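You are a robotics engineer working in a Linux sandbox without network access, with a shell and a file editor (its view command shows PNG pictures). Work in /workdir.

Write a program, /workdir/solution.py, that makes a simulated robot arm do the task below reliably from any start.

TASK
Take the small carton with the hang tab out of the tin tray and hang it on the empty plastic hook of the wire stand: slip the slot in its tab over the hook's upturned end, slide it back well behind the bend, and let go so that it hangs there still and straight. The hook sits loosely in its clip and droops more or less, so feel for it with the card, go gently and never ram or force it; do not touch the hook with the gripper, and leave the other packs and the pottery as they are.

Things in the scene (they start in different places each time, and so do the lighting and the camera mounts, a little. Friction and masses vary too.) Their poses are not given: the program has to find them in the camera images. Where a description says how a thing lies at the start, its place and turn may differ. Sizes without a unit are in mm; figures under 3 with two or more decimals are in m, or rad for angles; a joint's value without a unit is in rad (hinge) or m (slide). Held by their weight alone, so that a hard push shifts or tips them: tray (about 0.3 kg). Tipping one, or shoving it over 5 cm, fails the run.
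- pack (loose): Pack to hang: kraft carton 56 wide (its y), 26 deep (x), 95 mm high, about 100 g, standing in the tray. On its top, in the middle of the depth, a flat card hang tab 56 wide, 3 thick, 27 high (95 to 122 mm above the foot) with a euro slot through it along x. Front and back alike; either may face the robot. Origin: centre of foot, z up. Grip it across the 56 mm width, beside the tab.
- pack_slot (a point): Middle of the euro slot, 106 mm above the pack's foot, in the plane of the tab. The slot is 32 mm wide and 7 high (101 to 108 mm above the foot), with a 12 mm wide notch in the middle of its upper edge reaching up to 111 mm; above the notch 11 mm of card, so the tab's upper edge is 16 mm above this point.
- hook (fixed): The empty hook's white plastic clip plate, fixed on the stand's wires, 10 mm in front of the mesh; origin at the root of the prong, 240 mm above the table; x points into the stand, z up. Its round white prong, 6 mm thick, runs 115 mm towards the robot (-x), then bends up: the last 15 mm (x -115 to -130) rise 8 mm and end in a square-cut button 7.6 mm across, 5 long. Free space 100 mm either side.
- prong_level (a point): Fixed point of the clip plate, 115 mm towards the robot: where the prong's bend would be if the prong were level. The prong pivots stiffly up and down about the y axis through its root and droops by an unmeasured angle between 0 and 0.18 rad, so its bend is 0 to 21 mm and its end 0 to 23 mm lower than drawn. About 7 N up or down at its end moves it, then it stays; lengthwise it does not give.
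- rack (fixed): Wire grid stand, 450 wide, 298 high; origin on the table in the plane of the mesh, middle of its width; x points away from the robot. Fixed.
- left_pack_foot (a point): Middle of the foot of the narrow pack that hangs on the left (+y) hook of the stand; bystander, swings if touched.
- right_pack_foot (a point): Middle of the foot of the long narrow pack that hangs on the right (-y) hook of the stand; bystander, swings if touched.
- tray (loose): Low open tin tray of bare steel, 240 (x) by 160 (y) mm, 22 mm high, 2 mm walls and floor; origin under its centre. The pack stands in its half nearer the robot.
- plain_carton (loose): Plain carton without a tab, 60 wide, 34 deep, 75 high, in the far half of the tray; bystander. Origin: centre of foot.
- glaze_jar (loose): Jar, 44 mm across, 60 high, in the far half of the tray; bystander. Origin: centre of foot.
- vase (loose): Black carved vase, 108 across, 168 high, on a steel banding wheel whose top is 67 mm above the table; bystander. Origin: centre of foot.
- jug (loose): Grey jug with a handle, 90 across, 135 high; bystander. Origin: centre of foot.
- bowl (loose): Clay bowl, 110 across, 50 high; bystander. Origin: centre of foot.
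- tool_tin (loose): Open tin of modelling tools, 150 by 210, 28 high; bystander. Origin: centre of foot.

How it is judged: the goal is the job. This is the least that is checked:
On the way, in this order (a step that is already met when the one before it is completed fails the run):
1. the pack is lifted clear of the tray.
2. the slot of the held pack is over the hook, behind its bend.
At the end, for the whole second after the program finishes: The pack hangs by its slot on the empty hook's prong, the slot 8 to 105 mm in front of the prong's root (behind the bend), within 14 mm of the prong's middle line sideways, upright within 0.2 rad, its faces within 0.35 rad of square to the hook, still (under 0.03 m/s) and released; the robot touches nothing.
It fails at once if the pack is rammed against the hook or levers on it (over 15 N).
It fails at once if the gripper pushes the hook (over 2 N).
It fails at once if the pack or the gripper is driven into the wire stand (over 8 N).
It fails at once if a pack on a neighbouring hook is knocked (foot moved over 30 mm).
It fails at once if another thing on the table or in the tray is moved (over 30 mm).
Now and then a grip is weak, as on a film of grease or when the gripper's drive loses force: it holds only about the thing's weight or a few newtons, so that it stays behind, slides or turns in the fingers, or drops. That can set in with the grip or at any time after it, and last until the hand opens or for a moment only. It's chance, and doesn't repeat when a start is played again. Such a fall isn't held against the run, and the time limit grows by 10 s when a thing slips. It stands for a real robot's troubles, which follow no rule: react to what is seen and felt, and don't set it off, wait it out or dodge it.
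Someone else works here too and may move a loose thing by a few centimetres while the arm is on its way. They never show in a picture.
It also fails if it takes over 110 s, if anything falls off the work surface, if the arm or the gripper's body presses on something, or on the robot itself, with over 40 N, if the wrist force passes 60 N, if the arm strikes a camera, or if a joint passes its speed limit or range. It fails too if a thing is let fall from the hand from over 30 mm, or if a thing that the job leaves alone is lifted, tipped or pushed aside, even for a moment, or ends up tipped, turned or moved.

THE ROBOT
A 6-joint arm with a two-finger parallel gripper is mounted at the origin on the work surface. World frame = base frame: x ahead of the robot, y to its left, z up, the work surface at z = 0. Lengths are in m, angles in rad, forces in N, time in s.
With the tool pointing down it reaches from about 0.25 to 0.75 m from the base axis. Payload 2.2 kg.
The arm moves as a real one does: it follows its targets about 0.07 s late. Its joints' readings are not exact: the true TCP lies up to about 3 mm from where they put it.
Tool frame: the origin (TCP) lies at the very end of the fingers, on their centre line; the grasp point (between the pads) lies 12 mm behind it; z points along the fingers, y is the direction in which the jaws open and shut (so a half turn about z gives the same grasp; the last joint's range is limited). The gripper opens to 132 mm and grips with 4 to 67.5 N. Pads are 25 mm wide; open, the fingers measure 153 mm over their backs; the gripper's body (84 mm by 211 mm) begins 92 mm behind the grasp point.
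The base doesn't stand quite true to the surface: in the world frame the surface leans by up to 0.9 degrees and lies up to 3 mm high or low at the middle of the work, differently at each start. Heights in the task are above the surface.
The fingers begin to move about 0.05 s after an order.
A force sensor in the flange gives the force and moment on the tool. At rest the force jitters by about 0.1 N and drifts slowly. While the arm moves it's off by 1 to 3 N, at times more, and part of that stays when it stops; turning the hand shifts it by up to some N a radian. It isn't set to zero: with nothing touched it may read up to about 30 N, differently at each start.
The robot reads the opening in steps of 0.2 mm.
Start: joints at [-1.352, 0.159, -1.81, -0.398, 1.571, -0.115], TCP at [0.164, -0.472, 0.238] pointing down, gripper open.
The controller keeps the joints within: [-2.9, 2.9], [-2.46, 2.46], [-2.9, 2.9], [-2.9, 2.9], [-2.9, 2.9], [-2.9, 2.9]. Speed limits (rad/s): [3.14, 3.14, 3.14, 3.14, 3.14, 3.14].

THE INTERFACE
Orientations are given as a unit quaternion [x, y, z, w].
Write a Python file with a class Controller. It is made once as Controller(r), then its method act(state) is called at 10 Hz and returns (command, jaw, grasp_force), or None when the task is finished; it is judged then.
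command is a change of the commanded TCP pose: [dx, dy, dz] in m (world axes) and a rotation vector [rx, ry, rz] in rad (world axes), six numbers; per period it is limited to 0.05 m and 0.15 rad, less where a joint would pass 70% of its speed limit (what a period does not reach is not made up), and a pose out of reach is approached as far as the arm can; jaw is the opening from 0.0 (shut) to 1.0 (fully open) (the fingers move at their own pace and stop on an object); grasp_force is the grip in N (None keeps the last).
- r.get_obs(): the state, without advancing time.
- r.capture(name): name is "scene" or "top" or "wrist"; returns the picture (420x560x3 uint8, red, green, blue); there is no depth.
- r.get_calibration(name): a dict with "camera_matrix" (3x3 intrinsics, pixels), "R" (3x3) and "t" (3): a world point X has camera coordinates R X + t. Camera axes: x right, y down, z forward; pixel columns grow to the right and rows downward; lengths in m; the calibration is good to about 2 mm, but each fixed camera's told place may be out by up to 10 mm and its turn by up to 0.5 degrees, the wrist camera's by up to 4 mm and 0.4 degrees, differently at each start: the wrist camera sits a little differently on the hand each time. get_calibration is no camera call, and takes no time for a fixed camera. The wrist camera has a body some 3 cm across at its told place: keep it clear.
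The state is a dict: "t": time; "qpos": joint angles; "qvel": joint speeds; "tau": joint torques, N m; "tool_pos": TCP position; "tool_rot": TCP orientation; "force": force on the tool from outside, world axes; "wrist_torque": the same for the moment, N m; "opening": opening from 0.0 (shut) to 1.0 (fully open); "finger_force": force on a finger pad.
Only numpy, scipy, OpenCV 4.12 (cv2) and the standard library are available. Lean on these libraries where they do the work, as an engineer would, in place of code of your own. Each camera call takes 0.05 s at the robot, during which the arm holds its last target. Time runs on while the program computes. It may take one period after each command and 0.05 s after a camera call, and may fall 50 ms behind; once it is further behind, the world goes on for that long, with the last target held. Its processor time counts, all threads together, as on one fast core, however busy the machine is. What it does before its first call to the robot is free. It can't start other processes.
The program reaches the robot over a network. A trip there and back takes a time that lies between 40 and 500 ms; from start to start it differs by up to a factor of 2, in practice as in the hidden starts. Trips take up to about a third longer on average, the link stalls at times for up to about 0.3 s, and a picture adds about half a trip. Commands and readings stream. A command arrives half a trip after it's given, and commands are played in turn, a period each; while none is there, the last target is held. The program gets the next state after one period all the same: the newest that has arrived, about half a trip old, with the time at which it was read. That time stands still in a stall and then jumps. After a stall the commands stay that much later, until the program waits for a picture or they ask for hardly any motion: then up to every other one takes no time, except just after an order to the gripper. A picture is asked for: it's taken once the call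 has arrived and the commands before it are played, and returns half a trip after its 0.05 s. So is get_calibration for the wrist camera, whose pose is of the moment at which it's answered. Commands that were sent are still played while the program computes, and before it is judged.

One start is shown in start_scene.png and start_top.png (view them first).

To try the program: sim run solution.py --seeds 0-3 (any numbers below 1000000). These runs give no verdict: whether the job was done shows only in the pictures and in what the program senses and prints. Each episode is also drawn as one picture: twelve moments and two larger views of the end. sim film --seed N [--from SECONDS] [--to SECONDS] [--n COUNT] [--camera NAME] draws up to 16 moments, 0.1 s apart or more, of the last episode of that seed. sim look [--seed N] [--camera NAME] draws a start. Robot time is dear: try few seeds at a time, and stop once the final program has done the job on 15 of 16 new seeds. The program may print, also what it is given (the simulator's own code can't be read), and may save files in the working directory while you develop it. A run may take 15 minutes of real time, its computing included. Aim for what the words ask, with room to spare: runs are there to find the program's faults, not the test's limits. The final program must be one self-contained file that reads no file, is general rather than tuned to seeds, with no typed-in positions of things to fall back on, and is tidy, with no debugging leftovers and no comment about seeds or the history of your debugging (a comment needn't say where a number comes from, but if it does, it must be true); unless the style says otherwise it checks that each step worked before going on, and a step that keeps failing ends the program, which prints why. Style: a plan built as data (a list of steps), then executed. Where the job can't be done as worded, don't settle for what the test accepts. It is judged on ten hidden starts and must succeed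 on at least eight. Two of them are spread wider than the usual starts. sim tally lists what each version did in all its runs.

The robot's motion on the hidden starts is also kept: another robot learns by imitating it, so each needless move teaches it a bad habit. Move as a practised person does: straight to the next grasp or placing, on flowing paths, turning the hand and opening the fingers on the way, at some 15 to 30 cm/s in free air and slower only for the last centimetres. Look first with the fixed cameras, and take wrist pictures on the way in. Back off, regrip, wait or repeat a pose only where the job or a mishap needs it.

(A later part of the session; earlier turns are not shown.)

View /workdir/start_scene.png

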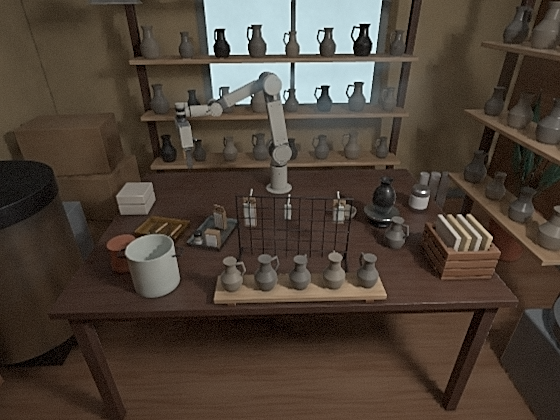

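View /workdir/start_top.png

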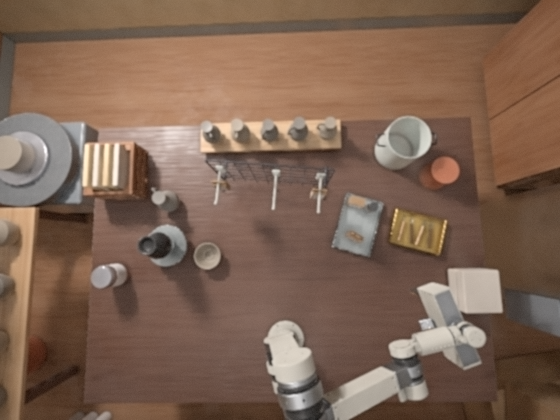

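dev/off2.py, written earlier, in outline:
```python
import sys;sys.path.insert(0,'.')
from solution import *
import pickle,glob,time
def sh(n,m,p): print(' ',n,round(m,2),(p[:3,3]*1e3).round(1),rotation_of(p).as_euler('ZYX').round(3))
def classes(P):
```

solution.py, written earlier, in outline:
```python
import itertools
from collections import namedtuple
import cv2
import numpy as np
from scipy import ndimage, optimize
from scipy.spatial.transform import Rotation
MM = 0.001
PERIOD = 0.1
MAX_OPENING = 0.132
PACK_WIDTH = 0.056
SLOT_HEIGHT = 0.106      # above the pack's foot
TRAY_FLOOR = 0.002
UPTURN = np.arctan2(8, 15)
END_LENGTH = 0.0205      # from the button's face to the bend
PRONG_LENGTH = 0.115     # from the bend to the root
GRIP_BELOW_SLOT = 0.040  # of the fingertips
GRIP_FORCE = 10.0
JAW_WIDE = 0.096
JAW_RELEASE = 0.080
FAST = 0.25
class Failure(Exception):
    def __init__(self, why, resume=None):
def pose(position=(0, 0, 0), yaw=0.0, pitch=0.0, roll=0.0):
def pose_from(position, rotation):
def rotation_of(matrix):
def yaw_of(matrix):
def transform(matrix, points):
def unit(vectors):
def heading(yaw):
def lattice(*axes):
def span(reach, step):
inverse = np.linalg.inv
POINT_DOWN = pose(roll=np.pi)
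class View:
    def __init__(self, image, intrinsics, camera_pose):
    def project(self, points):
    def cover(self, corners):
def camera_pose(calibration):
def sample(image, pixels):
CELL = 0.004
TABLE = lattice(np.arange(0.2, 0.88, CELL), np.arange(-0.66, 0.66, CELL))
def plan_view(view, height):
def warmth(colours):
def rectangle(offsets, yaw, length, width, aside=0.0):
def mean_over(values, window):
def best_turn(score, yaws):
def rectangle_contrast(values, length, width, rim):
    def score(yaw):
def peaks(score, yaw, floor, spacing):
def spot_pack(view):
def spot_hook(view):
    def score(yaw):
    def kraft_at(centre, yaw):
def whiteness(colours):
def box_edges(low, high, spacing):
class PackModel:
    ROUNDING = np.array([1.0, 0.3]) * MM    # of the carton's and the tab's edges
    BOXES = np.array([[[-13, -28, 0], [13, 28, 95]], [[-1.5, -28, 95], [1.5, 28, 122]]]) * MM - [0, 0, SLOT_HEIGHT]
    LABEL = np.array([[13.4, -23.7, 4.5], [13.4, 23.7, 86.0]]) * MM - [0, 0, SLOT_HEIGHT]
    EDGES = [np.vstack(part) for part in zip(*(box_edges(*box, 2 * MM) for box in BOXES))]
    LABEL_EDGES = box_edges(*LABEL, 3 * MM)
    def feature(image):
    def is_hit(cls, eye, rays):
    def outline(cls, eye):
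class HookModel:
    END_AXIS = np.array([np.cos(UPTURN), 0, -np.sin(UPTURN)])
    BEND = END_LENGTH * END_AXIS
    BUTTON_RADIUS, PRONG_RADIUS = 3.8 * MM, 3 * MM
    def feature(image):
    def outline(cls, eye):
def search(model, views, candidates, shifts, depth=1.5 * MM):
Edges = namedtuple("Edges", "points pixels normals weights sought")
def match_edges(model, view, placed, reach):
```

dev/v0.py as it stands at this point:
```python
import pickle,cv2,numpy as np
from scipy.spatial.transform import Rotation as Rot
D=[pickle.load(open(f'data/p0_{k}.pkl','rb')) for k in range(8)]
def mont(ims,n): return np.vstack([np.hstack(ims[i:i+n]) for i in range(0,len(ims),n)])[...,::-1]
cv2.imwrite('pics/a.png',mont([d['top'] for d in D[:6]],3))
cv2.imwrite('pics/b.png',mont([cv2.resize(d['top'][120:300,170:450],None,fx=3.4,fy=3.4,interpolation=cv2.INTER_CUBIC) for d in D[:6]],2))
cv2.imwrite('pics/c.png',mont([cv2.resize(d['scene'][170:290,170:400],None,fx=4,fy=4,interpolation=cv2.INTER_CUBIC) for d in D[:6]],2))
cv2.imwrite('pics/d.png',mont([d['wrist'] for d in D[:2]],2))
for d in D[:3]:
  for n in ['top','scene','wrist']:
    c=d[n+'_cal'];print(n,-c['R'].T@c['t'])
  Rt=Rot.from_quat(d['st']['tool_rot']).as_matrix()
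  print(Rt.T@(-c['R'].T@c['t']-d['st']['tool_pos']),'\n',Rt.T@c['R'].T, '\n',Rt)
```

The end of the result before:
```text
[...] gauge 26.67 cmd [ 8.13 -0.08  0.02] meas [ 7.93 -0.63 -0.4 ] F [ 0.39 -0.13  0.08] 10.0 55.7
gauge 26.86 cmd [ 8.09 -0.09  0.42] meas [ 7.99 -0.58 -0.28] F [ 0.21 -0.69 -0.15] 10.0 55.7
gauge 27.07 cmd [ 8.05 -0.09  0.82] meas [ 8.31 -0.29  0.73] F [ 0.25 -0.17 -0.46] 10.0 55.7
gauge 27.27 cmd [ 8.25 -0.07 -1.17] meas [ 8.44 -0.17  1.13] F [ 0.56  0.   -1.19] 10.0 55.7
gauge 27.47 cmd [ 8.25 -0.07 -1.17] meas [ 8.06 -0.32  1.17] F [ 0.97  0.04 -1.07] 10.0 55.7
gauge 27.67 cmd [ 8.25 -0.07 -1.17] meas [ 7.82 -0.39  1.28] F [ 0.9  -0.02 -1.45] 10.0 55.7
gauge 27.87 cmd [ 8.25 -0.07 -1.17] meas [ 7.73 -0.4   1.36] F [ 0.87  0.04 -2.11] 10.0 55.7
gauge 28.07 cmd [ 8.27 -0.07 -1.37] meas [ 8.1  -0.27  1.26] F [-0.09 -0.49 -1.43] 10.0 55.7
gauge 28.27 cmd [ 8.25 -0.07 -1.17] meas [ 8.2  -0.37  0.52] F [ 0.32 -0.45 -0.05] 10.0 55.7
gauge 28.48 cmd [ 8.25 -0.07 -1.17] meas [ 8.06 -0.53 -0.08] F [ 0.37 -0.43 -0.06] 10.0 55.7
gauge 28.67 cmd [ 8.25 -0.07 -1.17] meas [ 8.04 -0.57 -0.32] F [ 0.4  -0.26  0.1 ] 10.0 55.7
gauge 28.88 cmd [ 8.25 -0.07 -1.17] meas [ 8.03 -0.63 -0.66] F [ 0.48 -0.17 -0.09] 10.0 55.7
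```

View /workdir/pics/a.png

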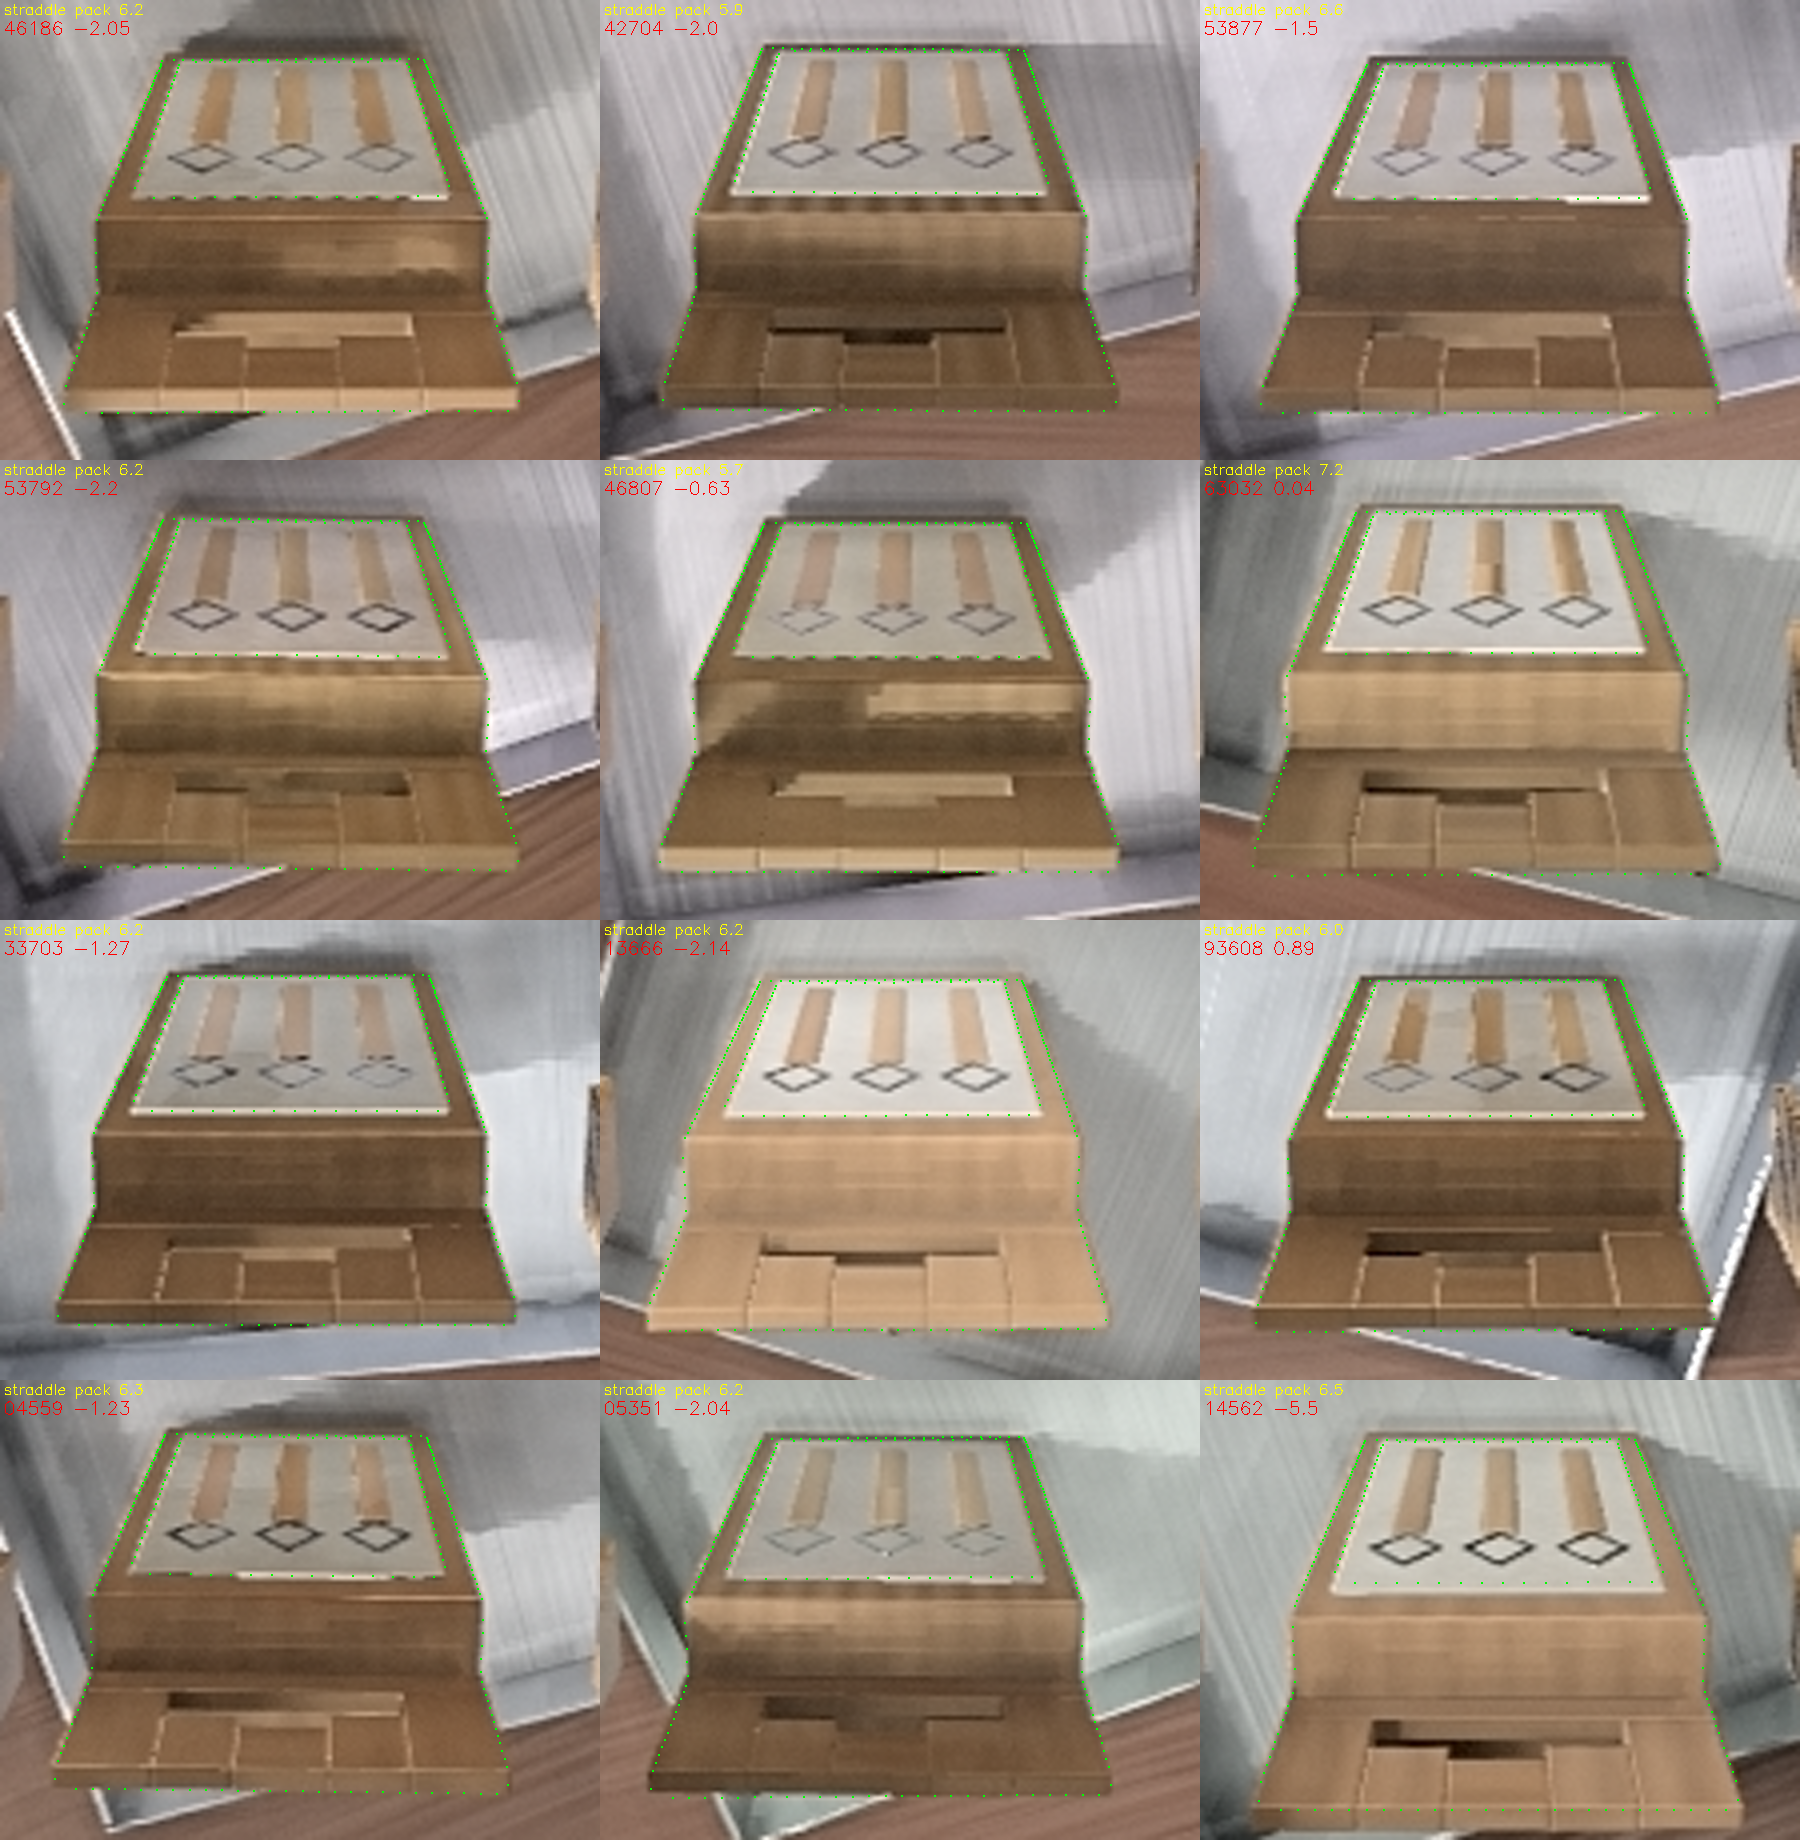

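```bash
cd /workdir; cat > dev/off6.py <<'E'
exec(open('dev/rp.py').read())
import solution as S
TRUTH['14562']=None
D=[]
for k,e in TRUTH.items():
    L=load(k,'gt/');V=views(L);p=V[1].tool@V[1].after[1]
    H0=V[3].after[0];H,_=refine(HookModel,V[2:4],H0,[0.01, 0.01, 0.01, 0.005, 0.08, 0.06])
    up=pose(yaw=yaw_of(H),pitch=.34)[:3,2]
    if e is None: e=np.nan;p=p@pose([0,0,.005])
    e=e-(H[:3,3]-H0[:3,3])@up*1e3
    # true pose: slide along the sight line
    ray=unit(p[:3,3]-V[1].eye);T=pose(ray/ray[2]*(-np.nan_to_num(e))*1e-3)@p
    D.append((k,V,T,e))
def widths(v,T,pts,sig,sigma=2.5,reach=2.5):
    out=[]
    for s in(1,-1):
        P=pts*[1,s,1];uv=v.project(transform(T,P));n=unit(v.project(transform(T,P+[0,s*1e-4,0]))-uv)
        o=span(reach+3,.125);pr=sig(sample(v.image,uv[:,None]+o[:,None]*n[:,None]))
        g=ndimage.gaussian_filter1d(pr,sigma*2,axis=1,order=1)
        g=(np.linalg.norm(g,axis=-1) if g.ndim==3 else -g).mean(0)
        out.append(o[24:-24][g[24:-24].argmax()])
    w=np.linalg.norm(v.project(transform(T,pts))-v.project(transform(T,pts*[1,-1,1])),axis=1).mean()
    d=(v.eye[2]-transform(T,pts)[:,2]).mean()
    return sum(out)/w*d*1e3
line=lambda a,b:np.linspace(a,b,24)*1e-3-[0,0,.106]
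parts={'tab':line([1.5,28,98],[1.5,28,120]),'top':line([3,28,95],[12,28,95]),'bodyU':line([13,28,50],[13,28,92]),'bodyL':line([13,28,5],[13,28,50]),'label':line([13.4,23.7,30],[13.4,23.7,84])}
sigs={'rgb':lambda c:c,'R-B':lambda c:c[...,0]-c[...,2],'warm':lambda c:warmth(c),'B':lambda c:-c[...,2]}
if __name__=='__main__':
  print([d[0] for d in D],np.array([d[3] for d in D]))
  for vi in(1,0):
    for pn,pts in parts.items():
      for sn,sg in sigs.items():
        f=(lambda c:-sg(c)) if pn=='label' else sg
        r=np.array([widths(V[vi],T,pts,f) for k,V,T,e in D])
        print(vi,pn.ljust(6),sn.ljust(5),r.round(1),'mean %.2f sd %.2f'%(r[:-1].mean(),r[:-1].std()))
E
python3 dev/off6.py
```

```text
['32161', '46186', '42704', '53877', '53792', '46807', '63032', '33703', '13666', '93608', '04559', '05351', '14562'] [ 1.15 -2.27 -2.14 -1.63 -2.49 -0.62  0.01 -1.3  -2.14  0.87 -1.23 -2.03   nan]
1 tab    rgb   [ 1.3 -2.3 -1.3 -1.8 -1.8 -0.7  0.5 -1.8 -2.1  0.2 -0.7 -1.  -0.8] mean -0.96 sd 1.07
1 tab    R-B   [ 1.1 -1.2 -0.9 -0.7 -1.6 -0.9  0.5 -1.2 -0.9  1.8 -0.5 -2.4  0. ] mean -0.59 sd 1.14
1 tab    warm  [ 3.8 -3.4 -2.2 -3.  -3.  -2.1 -0.5 -3.4 -1.8 -1.1 -2.  -2.1  1.2] mean -1.74 sd 1.86
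1 tab    B     [-5.  -2.3 -1.3 -1.6 -1.6 -0.7  0.5 -1.8 -1.6  0.2 -0.7 -1.   2. ] mean -1.41 sd 1.34
1 top    rgb   [-1.7 -3.5 -3.4 -3.3 -4.2 -3.1 -0.4 -2.9 -4.8 -0.4  3.  -2.3 -4.2] mean -2.26 sd 2.04
1 top    R-B   [-2.5 -4.  -4.  -3.8 -4.4 -3.4 -2.  -3.6 -2.5 -1.1 -2.6 -3.1 -2. ] mean -3.07 sd 0.92
1 top    warm  [-2.5 -5.  -5.  -5.4 -6.1 -5.  -3.3 -5.  -2.9 -2.8 -4.3 -4.7 -2.4] mean -4.34 sd 1.12
1 top    B     [-1.7 -3.5 -3.4 -3.3 -4.2 -3.1 -3.1 -2.9 -2.3 -0.4 -3.4  1.  -1.7] mean -2.53 sd 1.43
1 bodyU  rgb   [ 0.  -5.6 -5.4 -4.8 -5.3 -3.2 -2.4 -4.3 -3.5 -0.8 -4.3 -5.5 -1. ] mean -3.76 sd 1.79
1 bodyU  R-B   [-0.5 -4.8 -4.3 -4.3 -4.8 -4.  -1.3 -3.7 -3.2 -0.5 -2.7 -3.9 -0.7] mean -3.18 sd 1.50
1 bodyU  warm  [ 2.2 -6.9 -7.2 -7.  -6.9 -5.9 -3.1 -7.  -4.  -3.6 -6.  -6.8 -1.7] mean -5.19 sd 2.63
1 bodyU  B     [ 0.  -5.3 -5.4 -4.8 -5.6 -3.5 -2.4 -4.3 -3.7 -0.8 -4.3 -5.5 -0.7] mean -3.81 sd 1.78
1 bodyL  rgb   [ 0.4  4.4 -6.  -5.2 -6.4 -2.4 -0.8 -4.4 -2.4 -1.2 -4.  -7.1 -1.8] mean -2.91 sd 3.14
1 bodyL  R-B   [ 1.2 -2.8 -2.8 -1.2 -3.2 -1.6  1.2 -2.  -1.6  2.4 -0.4 -3.9  3.3] mean -1.22 sd 1.88
1 bodyL  warm  [ 7.2 -7.5 -7.2 -7.2 -6.7 -4.8 -1.6 -6.8 -2.4 -2.8 -4.8 -8.2  2.2] mean -4.40 sd 4.09
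1 bodyL  B     [16.  -6.7 -6.  -5.2 -6.4 -2.4 -0.8 -4.4  2.4 -1.2 -4.4 -7.1  3.3] mean -2.17 sd 6.12
1 label  rgb   [-2.2 -4.  -4.  -2.9 -5.4 -2.9 -1.8 -2.5 -4.7  1.1 -2.2 -4.6 -1.3] mean -3.00 sd 1.66
1 label  R-B   [-2.6 -5.4 -5.1 -4.3 -6.1 -4.  -1.8 -4.  -5.  -0.4 -3.7 -5.7 -1.6] mean -4.00 sd 1.63
1 label  warm  [-1.1 -2.5 -2.2 -1.1 -4.  -1.4  0.4 -0.7 -2.9  2.9 -0.7 -3.2  0.3] mean -1.38 sd 1.75
1 label  B     [-2.2 -4.  -4.  -2.9 -5.4 -2.9 -1.8 -2.5 -4.7  1.1 -2.2 -4.6 -1.3] mean -3.00 sd 1.66
0 tab    rgb   [ 2.3  0.  -0.9  0.9 -1.4  0.4  3.6 -4.5 -1.3  4.2  2.3 -0.9  2.2] mean 0.39 sd 2.35
0 tab    R-B   [ 0.9  0.  -1.8  0.9  0.5 -0.4  3.6 -5.4  1.8  4.2  2.8  0.5  5.6] mean 0.62 sd 2.45
0 tab    warm  [ 6.8 -3.3 -4.6 -3.6 -4.2 -3.9  1.8 -9.   3.1  0.  -0.9 -3.6  5.6] mean -1.78 sd 4.02
0 tab    B     [-12.2   0.   -0.9   0.9  -1.4   0.4   3.6  -4.5  -9.9   4.2   1.9  -2.3   7.8] mean -1.68 sd 4.79
0 top    rgb   [  0.5  -7.2  -2.5  -6.9  -3.6  -4.4 -10.5  -5.   -7.   -3.1   0.5  -3.   -0.5] mean -4.35 sd 3.09
0 top    R-B   [-2.5 -3.6 -3.6 -4.  -3.6 -4.8 -2.  -4.  -3.  -0.5 -2.6 -3.5 -2.4] mean -3.13 sd 1.08
0 top    warm  [-2.5 -8.7 -4.6 -8.9 -3.6 -8.7 -4.5 -8.  -2.5 -5.7 -8.2 -5.  -2.4] mean -5.91 sd 2.38
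0 top    B     [ 0.5 -7.2 -2.5 -6.9 -3.1 -4.4 -3.5 -4.5  0.  -2.6 -5.6 -3.  -0.5] mean -3.57 sd 2.27
0 bodyU  rgb   [  1.8  -3.6  -4.2  -0.6  -9.   -0.6  -7.7  -8.2 -21.1   4.2 -19.8  -3.5 -13.6] mean -6.03 sd 7.51
0 bodyU  R-B   [ 4.7  0.6  0.6  4.1  3.   0.   3.5 -4.1  3.5  7.9  4.2  3.  11.3] mean 2.58 sd 2.87
0 bodyU  warm  [ 14.1  -5.4  -7.2  -3.5  -2.4  -5.2   0.  -12.3   3.5   1.2  -1.8  -5.9   9.1] mean -2.07 sd 6.30
0 bodyU  B     [ 4.7 -3.  -4.2 -0.6  0.6 -0.6  1.8 -8.2  2.3  4.2  0.6 -3.  -3.4] mean -0.44 sd 3.54
0 bodyL  rgb   [  3.9  -3.2  -3.1 -16.1  -7.9 -15.9 -22.5  -7.7 -17.  -16.7 -22.1  -4.7 -10.5] mean -11.09 sd 8.06
0 bodyL  R-B   [15.5  8.7  7.8 16.9 12.6  8.3 12.4  3.9 10.  18.3 13.4  7.  21. ] mean 11.24 sd 4.16
0 bodyL  warm  [ 20.1  -2.4  -3.9   1.5  14.2  -2.3   6.2 -10.1   7.    4.    2.4  -6.2  15. ] mean 2.54 sd 8.19
0 bodyL  B     [27.1 -3.2 -3.1  2.3  3.2  1.5  8.5 -7.   3.1  7.2  3.2 -4.7  3.7] mean 3.17 sd 8.48
0 label  rgb   [-1.5  0.8 -3.1  5.3  0.   0.7  1.5 16.   0.  11.8 24.1 -0.8 13.2] mean 4.57 sd 8.00
0 label  R-B   [-12.2  -9.4 -11.6  -9.  -10.1 -11.1  -6.9 -13.7  -7.6  -3.1  -7.  -11.5   1.5] mean -9.43 sd 2.79
0 label  warm  [-3.   2.3 -0.8  6.   0.8  3.   3.1 -1.5  0.  12.5  5.4  0.  11.7] mean 2.32 sd 4.03
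0 label  B     [-1.5  0.  -3.1  5.3 -0.8  0.7  1.5 -3.  -0.8 11.   5.4 -1.5 12.5] mean 1.10 sd 3.99
```

```bash
cd /workdir; cat > dev/off7.py <<'E'
__name__='x'
exec(open('dev/off6.py').read())
def vel(st):
    return (fk(st['qpos']+st['qvel']*.01)[:3,3]-fk(st['qpos'])[:3,3])*1e5
X=[]
for k,V,T,e in D[:-1]:
    r=np.mean([widths(V[1],T,parts[p],sigs['R-B']) for p in('tab','top')])
    ro=[]
    for v in V[2:4]:
        g=v.after[1];g=pose(g[:3,3])@POINT_DOWN
        q,m=refine(PackModel,[v],v.tool@g,[.005,.005,.005,.05,.05,.05]);ro.append(rotation_of(inverse(v.tool@g)@q).as_rotvec()*1e3)
    H=V[3].after[0];up=pose(yaw=yaw_of(H),pitch=.34)[:3,2]
    sg=[0.01, 0.01, 0.01, 0.005, 0.02, 0.06]
    AB=refine(HookModel,V[2:4],H,sg)[0]
    o=[(refine(HookModel,[V[i],V[4]],AB,sg)[0]-AB)[:3,3]@up*1e3 for i in(2,)]
    # depth from the end rim's row in the near picture
    E=match_edges(HookModel,V[4],AB,3);rr=((E.pixels-V[4].project(transform(AB,E.points)))*E.normals).sum(1);end=abs(E.points@HookModel.END_AXIS)<1e-5
    E2=match_edges(HookModel,V[3],AB,3);r2=((E2.pixels-V[3].project(transform(AB,E2.points)))*E2.normals).sum(1);end2=abs(E2.points@HookModel.END_AXIS)<1e-5
    row=np.median(rr[end])-np.median(r2[end2])
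    print(k,'err %.2f'%r,'rot',ro[0].round(1),ro[1].round(1),'y %.1f'%(g[1,3]*1e3),'vA',vel(V[2].st).round(1),'vB',vel(V[3].st).round(1),np.round(o,2),'row %.2f'%row)
    X.append([r,np.mean(ro,0)[0],np.mean(ro,0)[2],g[1,3],vel(V[2].st)[1]-vel(V[3].st)[1],o[0],row,H[1,3],H[2,3]])
print(np.corrcoef(np.array(X).T)[0])
E
python3 dev/off7.py
```

```text
32161 err -0.73 rot [-0.1 10.3  2.2] [ 0.4 10.5  1.4] y -2.8 vA [ 0.4  0.4 -0.6] vB [-0.3  0.1 -0.2] [0.3] row -0.30
46186 err -2.60 rot [ 1.7 -2.5 -0.1] [ 5.3 -8.  -0.4] y 1.0 vA [ 0.1  1.3 -0.2] vB [0.1 0.2 0.2] [-0.44] row -0.69
42704 err -2.44 rot [  4.6 -18.9  -1.3] [  2.9 -12.4   1.6] y 0.4 vA [-0.3  0.  -0.5] vB [ 0.1 -0.5  0. ] [-0.03] row -0.00
53877 err -2.24 rot [-6.6 16.4 -7. ] [-5.3 24.8 -3.5] y 0.3 vA [ 0.  -0.1 -0.8] vB [-0.1  0.4  0.1] [0.91] row -0.01
53792 err -2.99 rot [14.5 -2.5 -9.6] [ 5.2 -8.  -4.7] y 1.3 vA [ 0.1  1.  -0.4] vB [0.  0.3 0.2] [-0.21] row -1.03
46807 err -2.12 rot [1.5 8.1 0.8] [2.1 7.7 0. ] y 1.8 vA [-0.6  0.4 -0.4] vB [0.2 0.  0.1] [0.14] row -0.70
63032 err -0.76 rot [1.8 3.9 2.7] [1.6 4.9 3. ] y -0.6 vA [ 0.6  0.1 -0.2] vB [ 0.  -0.1 -0.1] [0.84] row -0.43
33703 err -2.40 rot [-11.2  13.    1.6] [-4.4  3.8 -3.4] y -1.0 vA [ 0.4  1.4 -0.6] vB [-0.6  0.3 -0.3] [0.04] row -0.31
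13666 err -1.69 rot [  0.1  16.  -18.5] [ 7.  23.1 -5.6] y 1.7 vA [ 0.4 -0.1 -0.2] vB [-0.  -0.2 -0.1] [0.24] row -0.19
93608 err 0.38 rot [ 1.6 14.9  0.4] [  3.9 -25.2   1.3] y -2.5 vA [ 0.6  0.4 -0.1] vB [-0.2  0.  -0.1] [0.06] row -0.73
04559 err -1.55 rot [-3.2 -1.7 -1. ] [ -2.7   1.7 -12.5] y 1.5 vA [ 0.1 -1.2 -0.6] vB [-0.1  0.1 -0.3] [-0.3] row 0.13
05351 err -2.77 rot [-4.   9.1 -2.9] [ 3.  11.3 -8.7] y 2.3 vA [-0.1  1.5 -1. ] vB [0.  0.2 3.5] [-0.1] row -0.84
[ 1.   -0.04  0.39 -0.72 -0.34  0.34  0.13  0.36  0.49]
```

```bash
cd /workdir; cat > dev/off8.py <<'E'
__name__='x'
exec(open('dev/off6.py').read())
X=[]
for k,V,T,e in D[:-1]:
    r=np.mean([widths(V[1],T,parts[p],sigs['R-B']) for p in('tab','top')])
    g=inverse(V[1].tool)@T;out=[widths(V[1],T,parts['label'],lambda c:-(c[...,0]-c[...,2]))]
    for v in V[2:4]:
        q=v.tool@v.after[1];q=pose((v.tool@g)[:3,3]-q[:3,3])@q;q=q@pose([0,(inverse(q)@v.tool@v.after[1])[1,3],0])
        out.append(widths(v,q,parts['label'],lambda c:-(c[...,0]-c[...,2])))
    # stripe and seam spacing
    def spacing(v,T,x,ys,z0,z1,sig,half):
        o=[]
        for y in ys:
            Y,Z=np.meshgrid(y+np.arange(-half,half+.01,.05),np.linspace(z0,z1,60))
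            pr=sig(sample(v.image,v.project(transform(T,np.dstack([Y*0+x,Y,Z-106])*1e-3)))).mean(0)
            pr=np.maximum(pr-(pr.max()+pr.min())/2*.9-.1*pr.min(),0);o.append((pr*Y[0]).sum()/pr.sum())
        return o
    s=[spacing(v,q,13.6,(-14,0,14),20,58,lambda c:c[...,0]-c[...,2],5) for v,q in ((V[1],T),(V[3],q))]
    print(k,'err %.2f'%r,np.round(out,1),np.round(s[0],2),np.round(s[1],2),np.round([(a[2]-a[0]) for a in s],2),'y %.1f'%(V[3].after[1][1,3]*1e3))
E
python3 dev/off8.py
```

```text
32161 err -0.73 [-2.6 -2.2 -2.2] [-14.23  -0.06  14.14] [-14.33  -0.25  14.  ] [28.37 28.33] y -2.8
46186 err -2.60 [-5.4 -2.7 -4.2] [-13.95   0.03  14.04] [-13.69  -0.01  13.89] [27.99 27.57] y 1.0
42704 err -2.44 [-5.1 -0.3 -0.3] [-13.49   0.41  14.31] [-13.87   0.34  14.13] [27.8 28. ] y 0.4
53877 err -2.24 [-4.3  0.3  0.6] [-13.97   0.06  14.22] [-14.08   0.1   14.06] [28.19 28.14] y 0.3
53792 err -2.99 [-6.1 -4.6 -4.6] [-13.54   0.26  14.29] [-13.84   0.03  14.03] [27.83 27.86] y 1.3
46807 err -2.12 [-4.  -1.8 -1.5] [-13.97   0.03  14.1 ] [-13.97   0.16  14.16] [28.08 28.13] y 1.8
63032 err -0.76 [-1.8  3.3  3. ] [-13.87   0.3   14.48] [-14.16   0.01  14.41] [28.35 28.56] y -0.6
33703 err -2.40 [-4.  -0.9 -1.5] [-13.9    0.11  14.15] [-14.15  -0.45  13.91] [28.05 28.06] y -1.0
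13666 err -1.69 [-5.  -3.3 -3.3] [-14.09   0.03  14.06] [-14.32  -0.45  13.61] [28.16 27.93] y 1.7
93608 err 0.38 [-0.4  2.5  3.1] [-14.15   0.12  14.45] [-14.56  -0.28  14.47] [28.61 29.03] y -2.5
04559 err -1.55 [-3.7 -1.2 -0.9] [-13.99   0.15  14.33] [-14.41  -0.11  13.97] [28.32 28.37] y 1.5
05351 err -2.77 [-5.7 -2.4 -2.4] [-13.7    0.05  13.99] [-14.27  -0.18  13.95] [27.69 28.22] y 2.3
```

```bash
cd /workdir; cat > dev/off9.py <<'E'
exec(open('dev/rp.py').read())
for k,e in TRUTH.items():
    L=load(k,'gt/');V=views(L);v=V[3]
    g=np.linalg.norm(ndimage.gaussian_filter(v.image,(0.7,4,0),order=(1,0,0)),axis=-1)
    r=320+g[320:340,200:360].mean(1).argmax();rows=[]
    for x in range(10,560,45):
        i=r-3+g[r-3:r+4,x].argmax();a,b,c=g[i-1:i+2,x];rows.append(i+.5*(a-c)/(a-2*b+c))
    print(k,e,np.array(rows).round(1),L['K'][0,0], (L['mount'][:3,3]*1e3))
    # pad tips at two openings
    out=[]
    for v in (V[0],):
        gx=np.linalg.norm(ndimage.gaussian_filter(v.image,(1,.7,0),order=(0,1,0)),axis=-1)
ims=[]
for k in('93608','05351','63032','53792'):
    V=views(load(k,'gt/'));ims.append(np.hstack([draw(V[1],[],(130,180,430,360),3),draw(V[3],[],(130,180,430,360),3)]))
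cv2.imwrite('pics/a.png',np.vstack(ims)[...,::-1])
E
python3 dev/off9.py
```

View /workdir/pics/a.png

```text
32161 1.4 [331.6 331.5 331.5 331.2 330.9 330.8 330.7 330.6 330.6 330.5 330.3 330.1 329.8] 321.2455975646294 [  79.96    1.56 -198.68]
46186 -2.05 [331.1 331.2 331.8 332.  332.1 332.1 332.2 334.  333.  333.3 333.3 333.4 333.7] 321.2455975646294 [  79.96    1.56 -198.68]
42704 -2.0 [328.2 328.2 328.1 327.8 328.  327.4 327.3 327.2 327.5 327.3 327.2 327.2 327.3] 321.2455975646294 [  79.96    1.56 -198.69]
53877 -1.5 [333.6 333.6 333.6 333.5 332.5 332.6 332.6 332.6 332.6 331.6 331.7 331.6 331.6] 321.2455975646294 [  79.96    1.56 -198.69]
53792 -2.2 [328.8 329.5 329.5 329.5 329.5 329.5 329.5 329.1 329.7 330.5 330.5 330.6 330.6] 321.2455975646294 [  79.96    1.57 -198.67]
46807 -0.63 [332.5 332.4 332.3 332.  331.5 332.1 331.5 331.5 331.7 331.2 331.  331.  330.8] 321.2455975646294 [  79.96    1.56 -198.69]
63032 0.04 [327.3 326.9 326.9 326.8 326.6 326.3 326.6 326.4 326.3 326.3 326.1 325.7 325.6] 321.2455975646294 [  79.96    1.56 -198.68]
33703 -1.27 [328.3 328.4 328.8 328.7 329.1 326.2 329.3 329.8 329.8 330.2 330.4 329.8 330.5] 321.2455975646294 [  79.96    1.57 -198.68]
13666 -2.14 [328.1 328.4 327.9 327.9 327.9 328.2 327.9 328.  328.  328.  328.  328.2 328.2] 321.2455975646294 [  79.96    1.56 -198.67]
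93608 0.89 [328.2 328.3 328.  327.8 327.7 327.7 326.8 327.  326.9 326.7 326.7 326.6 326.1] 321.2455975646294 [  79.96    1.56 -198.67]
04559 -1.23 [330.6 330.6 330.6 330.7 330.9 331.1 331.4 331.6 331.6 331.7 331.9 332.3 332.5] 321.2455975646294 [  79.96    1.56 -198.67]
05351 -2.04 [329.4 329.5 329.5 329.6 329.6 329.8 329.9 330.  330.1 330.3 330.3 330.6 330.6] 321.2455975646294 [  79.96    1.56 -198.68]
14562 -5.5 [326.6 326.5 326.6 326.6 326.4 326.4 326.4 326.4 326.4 326.3 326.3 326.1 326.2] 321.2455975646294 [  79.96    1.56 -198.68]
```

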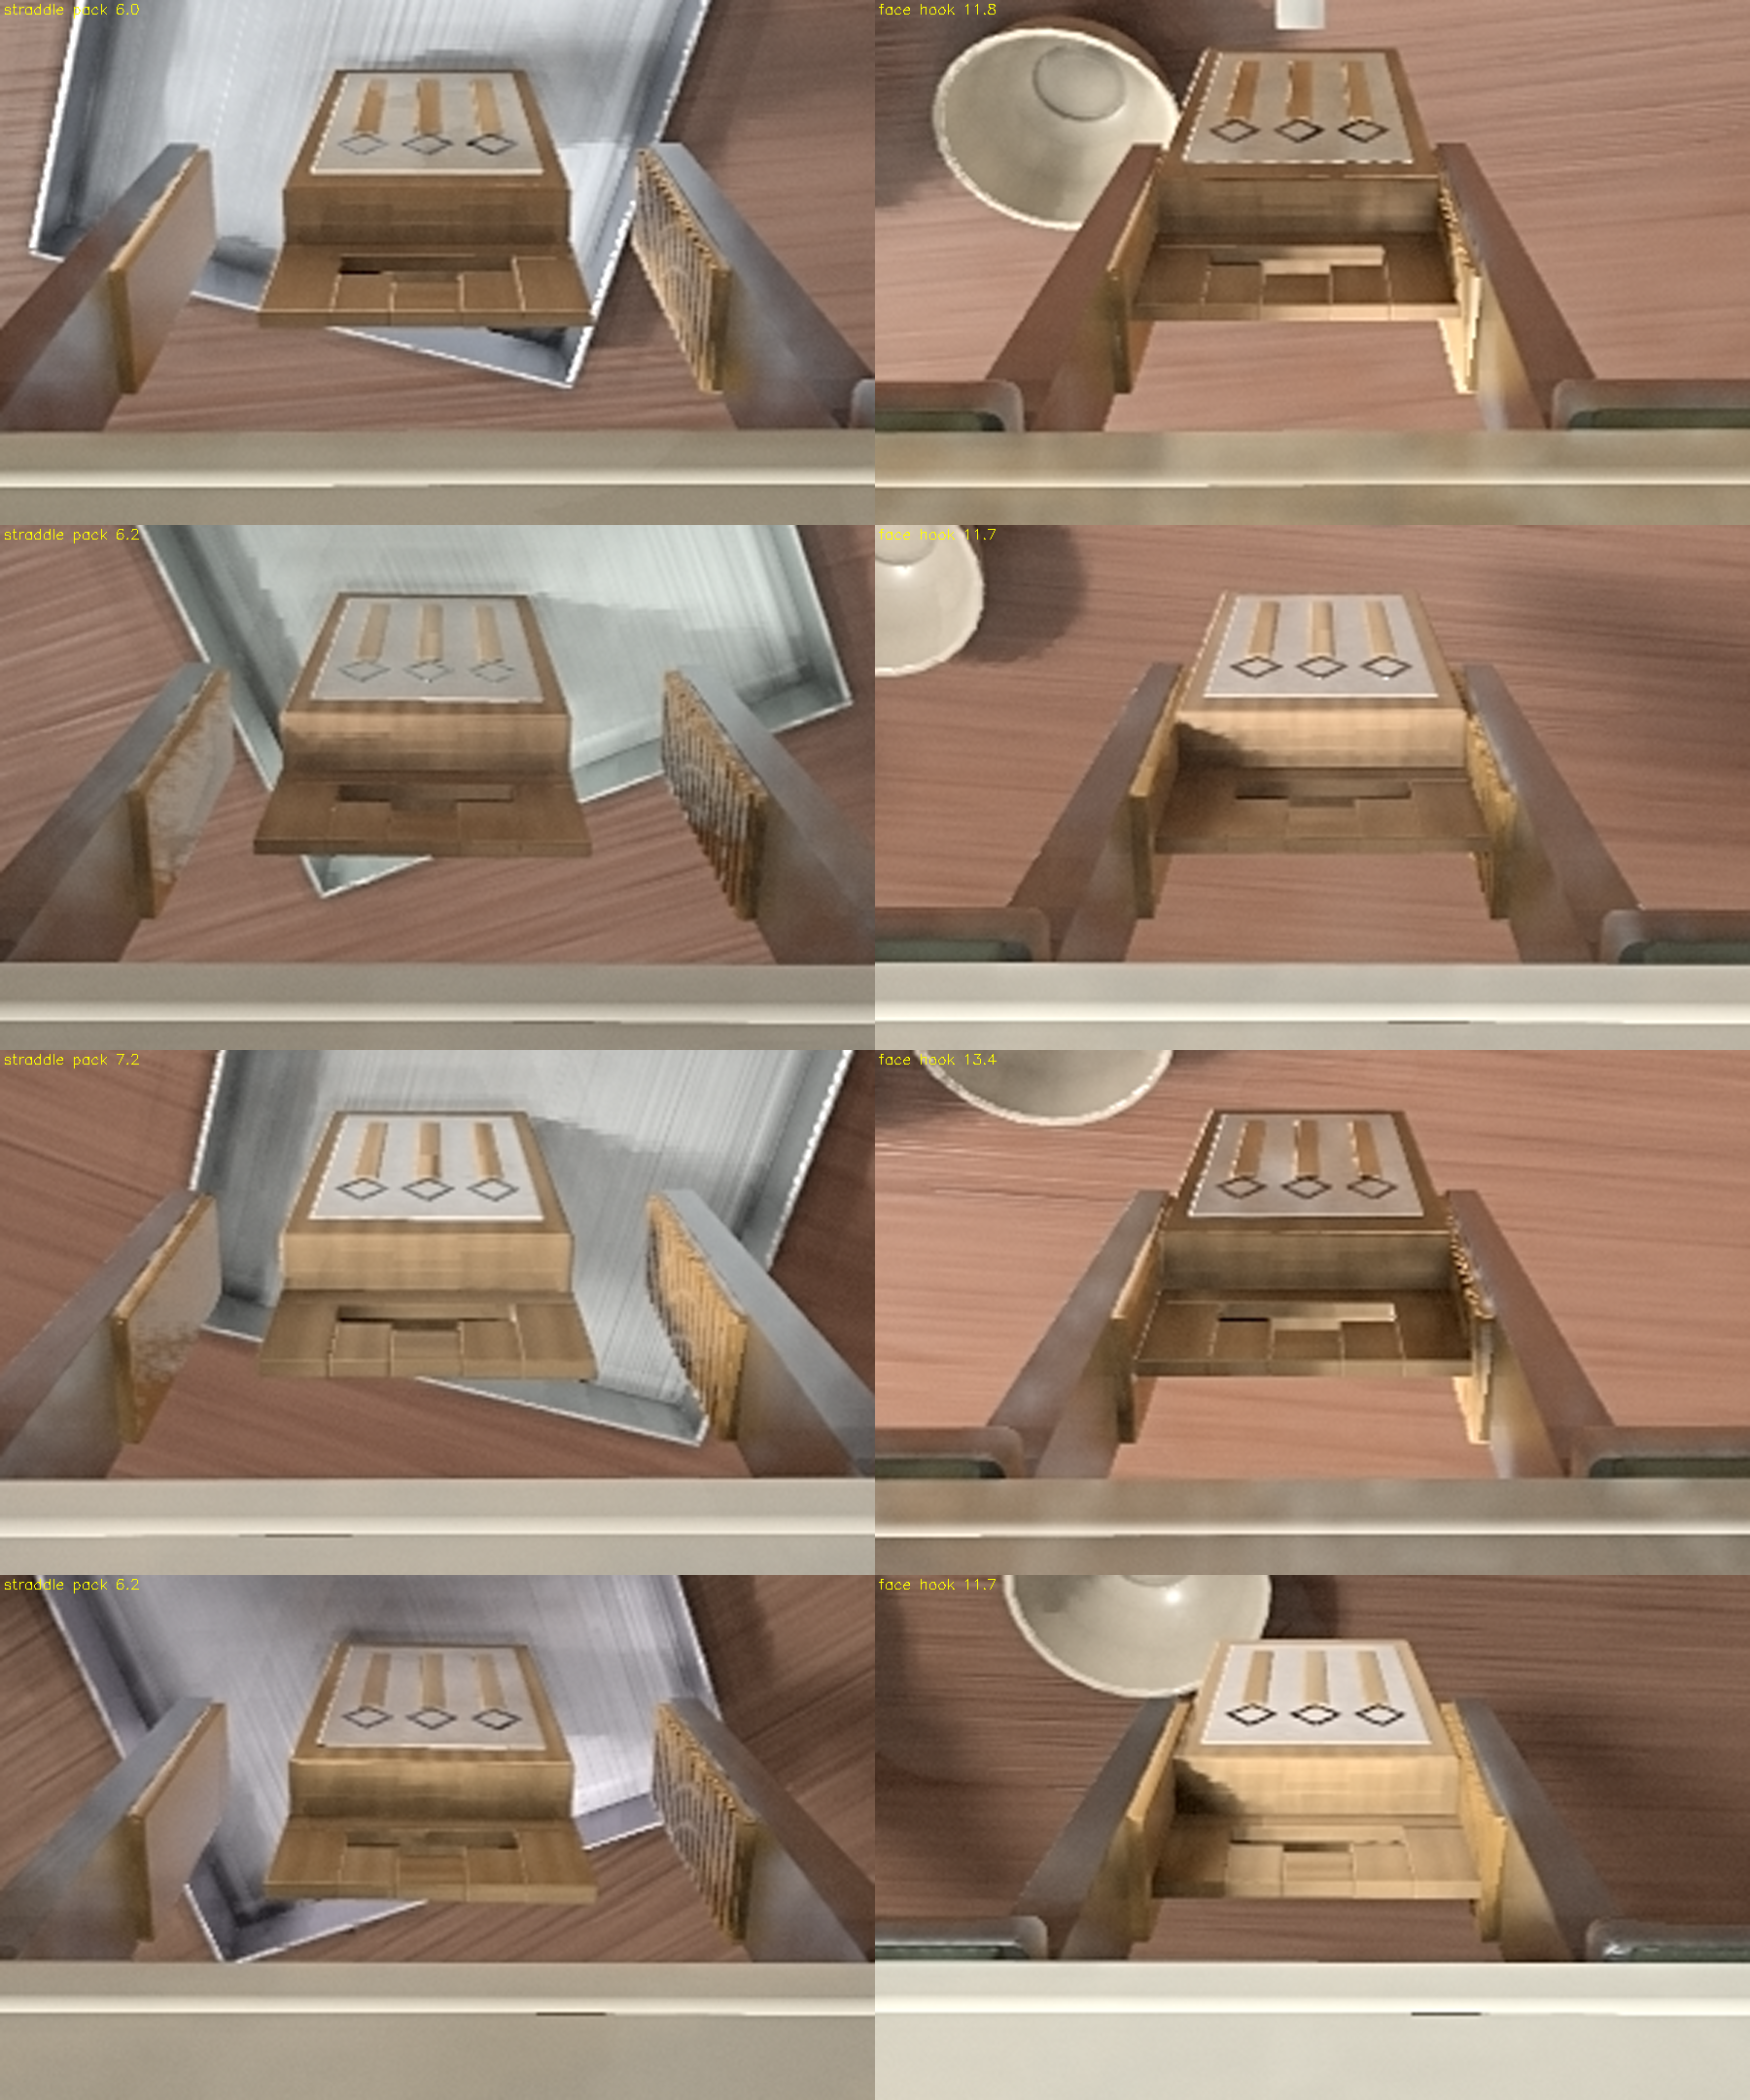

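```bash
cd /workdir; cat > dev/off10.py <<'E'
__name__='x'
exec(open('dev/off6.py').read())
sys.path.insert(0,'dev');from off2 import classes
rng=np.random.default_rng(1)
def fit(v,p):
    ray=unit(p[:3,3]-v.eye)
    sh=lattice(span(5*MM,MM),span(4*MM,MM),span(14*MM,2*MM))@np.array([p[:3,0],p[:3,1],ray])
    f,_=search(PackModel,[v],[p],sh,MM)
    return refine(PackModel,[v],f,[0.01, 0.01, 0.01, 0.008, 0.008, 0.1],pose(f[:3,3],yaw_of(p)),(3,2,1.5,1.5))
for rb,rt,ly,l0,l1,lx in [(1.0,.3,23.7,4.5,86,13.4),(1.5,.5,23.4,4.5,86.5,13.4),(1.5,.5,23.4,6,86.5,13.4),(1.8,.5,23.3,7.5,87.5,13.4),(1.5,.5,23.4,5.5,87,13.2)]:
    PackModel.ROUNDING=np.array([rb,rt])*MM
    PackModel.LABEL=np.array([[lx,-ly,l0],[lx,ly,l1]])*MM-[0,0,.106];PackModel.LABEL_EDGES=box_edges(*PackModel.LABEL,3*MM)
    out=[];R={};sp=[];M=[]
    for k,V,T,e in D:
        zs=[]
        for j in range(3):
            p=pose(T[:3,3]+unit(T[:3,3]-V[1].eye)*(j-1)*.009+rng.normal(size=3)*.0015,yaw_of(T)+rng.normal()*.02)
            q,m=fit(V[1],p);zs.append((q[2,3]-T[2,3])*1e3)
        out.append(np.median(zs));sp.append(np.ptp(zs));M.append(m)
        E=match_edges(PackModel,V[1],q,2);r=((E.pixels-V[1].project(transform(q,E.points)))*E.normals).sum(1);P=E.points.copy();P[abs(abs(P[:,0])-lx*MM)<1e-6,0]=.0134;P[:,1]*=np.where(abs(P[:,0])==.0134,23.75/ly,1);P[:,2]+=np.where(P[:,2]>.015,.001,-.001*(P[:,2]<-.105));c=classes(P)
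        for n in set(c):R.setdefault(n,[]).append(np.median(r[c==n]))
    out=np.array(out);print(rb,rt,ly,l0,l1,lx,out.round(1),'mean %.2f sd %.2f'%(out[:-1].mean(),out[:-1].std()),'\n   spread',np.round(sp,1),np.round(M,2),'\n   ',{n:round(float(np.median(x)),2) for n,x in R.items()})
E
python3 dev/off10.py
```

```text
1.0 0.3 23.7 4.5 86 13.4 [ 0.9 -2.1 -2.1 -1.6 -2.7 -0.8  0.1 -1.4 -2.3  0.8 -1.3 -2.  -1.8] mean -1.20 sd 1.17 
   spread [0.3 0.  0.  0.  0.  0.  0.  0.  0.  0.  0.  0.  0. ] [0.89 0.93 0.8  0.93 0.9  0.97 0.83 0.91 0.82 0.91 0.9  0.86 0.87] 
    {'tabR': 0.27, 'labR': 0.12, 'tabtop': -0.11, 'foot': -0.14, 'tabL': 0.21, 'labbot': -0.33, 'other': -0.01, 'labtop': -0.76, 'labL': -0.37}
1.5 0.5 23.4 4.5 86.5 13.4 [ 1.8 -1.2 -1.2 -0.7 -1.8  0.2  0.9 -0.5 -1.   1.6 -0.2 -1.2 -0.8] mean -0.28 sd 1.12 
   spread [2. 0. 0. 0. 0. 0. 0. 0. 0. 0. 0. 0. 0.] [0.9  0.94 0.79 0.9  0.9  0.97 0.83 0.9  0.83 0.87 0.87 0.89 0.88] 
    {'tabR': 0.14, 'labR': -0.04, 'tabtop': -0.15, 'foot': -0.2, 'tabL': -0.02, 'labbot': -0.15, 'other': 0.01, 'labtop': -0.63, 'labL': -0.61}
1.5 0.5 23.4 6 86.5 13.4 [-0.2 -1.2 -1.6 -0.9 -1.8 -0.1  0.8 -0.7 -1.   1.5 -0.2 -1.3 -0.8] mean -0.56 sd 0.93 
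   spread [0. 0. 0. 0. 0. 0. 0. 0. 0. 0. 0. 0. 0.] [0.94 0.91 0.87 0.9  0.88 0.94 0.77 0.91 0.82 0.89 0.84 0.91 0.84] 
    {'tabR': 0.18, 'labR': -0.02, 'tabtop': -0.14, 'foot': -0.23, 'tabL': 0.03, 'labbot': -0.48, 'other': 0.01, 'labtop': -0.69, 'labL': -0.62}
1.8 0.5 23.3 7.5 87.5 13.4 [ 0.  -0.8 -1.5 -1.1 -1.5 -0.1  0.9 -0.6 -0.6  1.5  0.1 -1.1 -0.4] mean -0.40 sd 0.90 
   spread [0. 0. 0. 0. 0. 0. 0. 0. 0. 0. 0. 0. 0.] [0.95 0.9  0.94 0.85 0.85 0.9  0.77 0.82 0.76 0.85 0.82 0.93 0.81] 
    {'tabR': 0.18, 'labR': -0.04, 'tabtop': -0.13, 'foot': -0.22, 'tabL': -0.08, 'labbot': -0.81, 'other': -0.03, 'labtop': -0.2, 'labL': -0.61}
1.5 0.5 23.4 5.5 87 13.2 [-0.1 -1.1 -1.6 -1.2 -1.8 -0.2  0.5 -0.6 -0.7  1.5 -0.3 -1.3 -0.6] mean -0.58 sd 0.91 
   spread [2.8 0.  0.  0.  0.  0.  0.  0.  0.  0.  0.  0.  0. ] [0.97 0.92 0.9  0.87 0.9  0.9  0.78 0.93 0.81 0.9  0.84 0.94 0.82] 
    {'tabR': 0.02, 'labR': -0.05, 'tabtop': -0.07, 'foot': -0.24, 'tabL': 0.04, 'labbot': -0.53, 'other': -0.01, 'labtop': -0.14, 'labL': -0.75}
```

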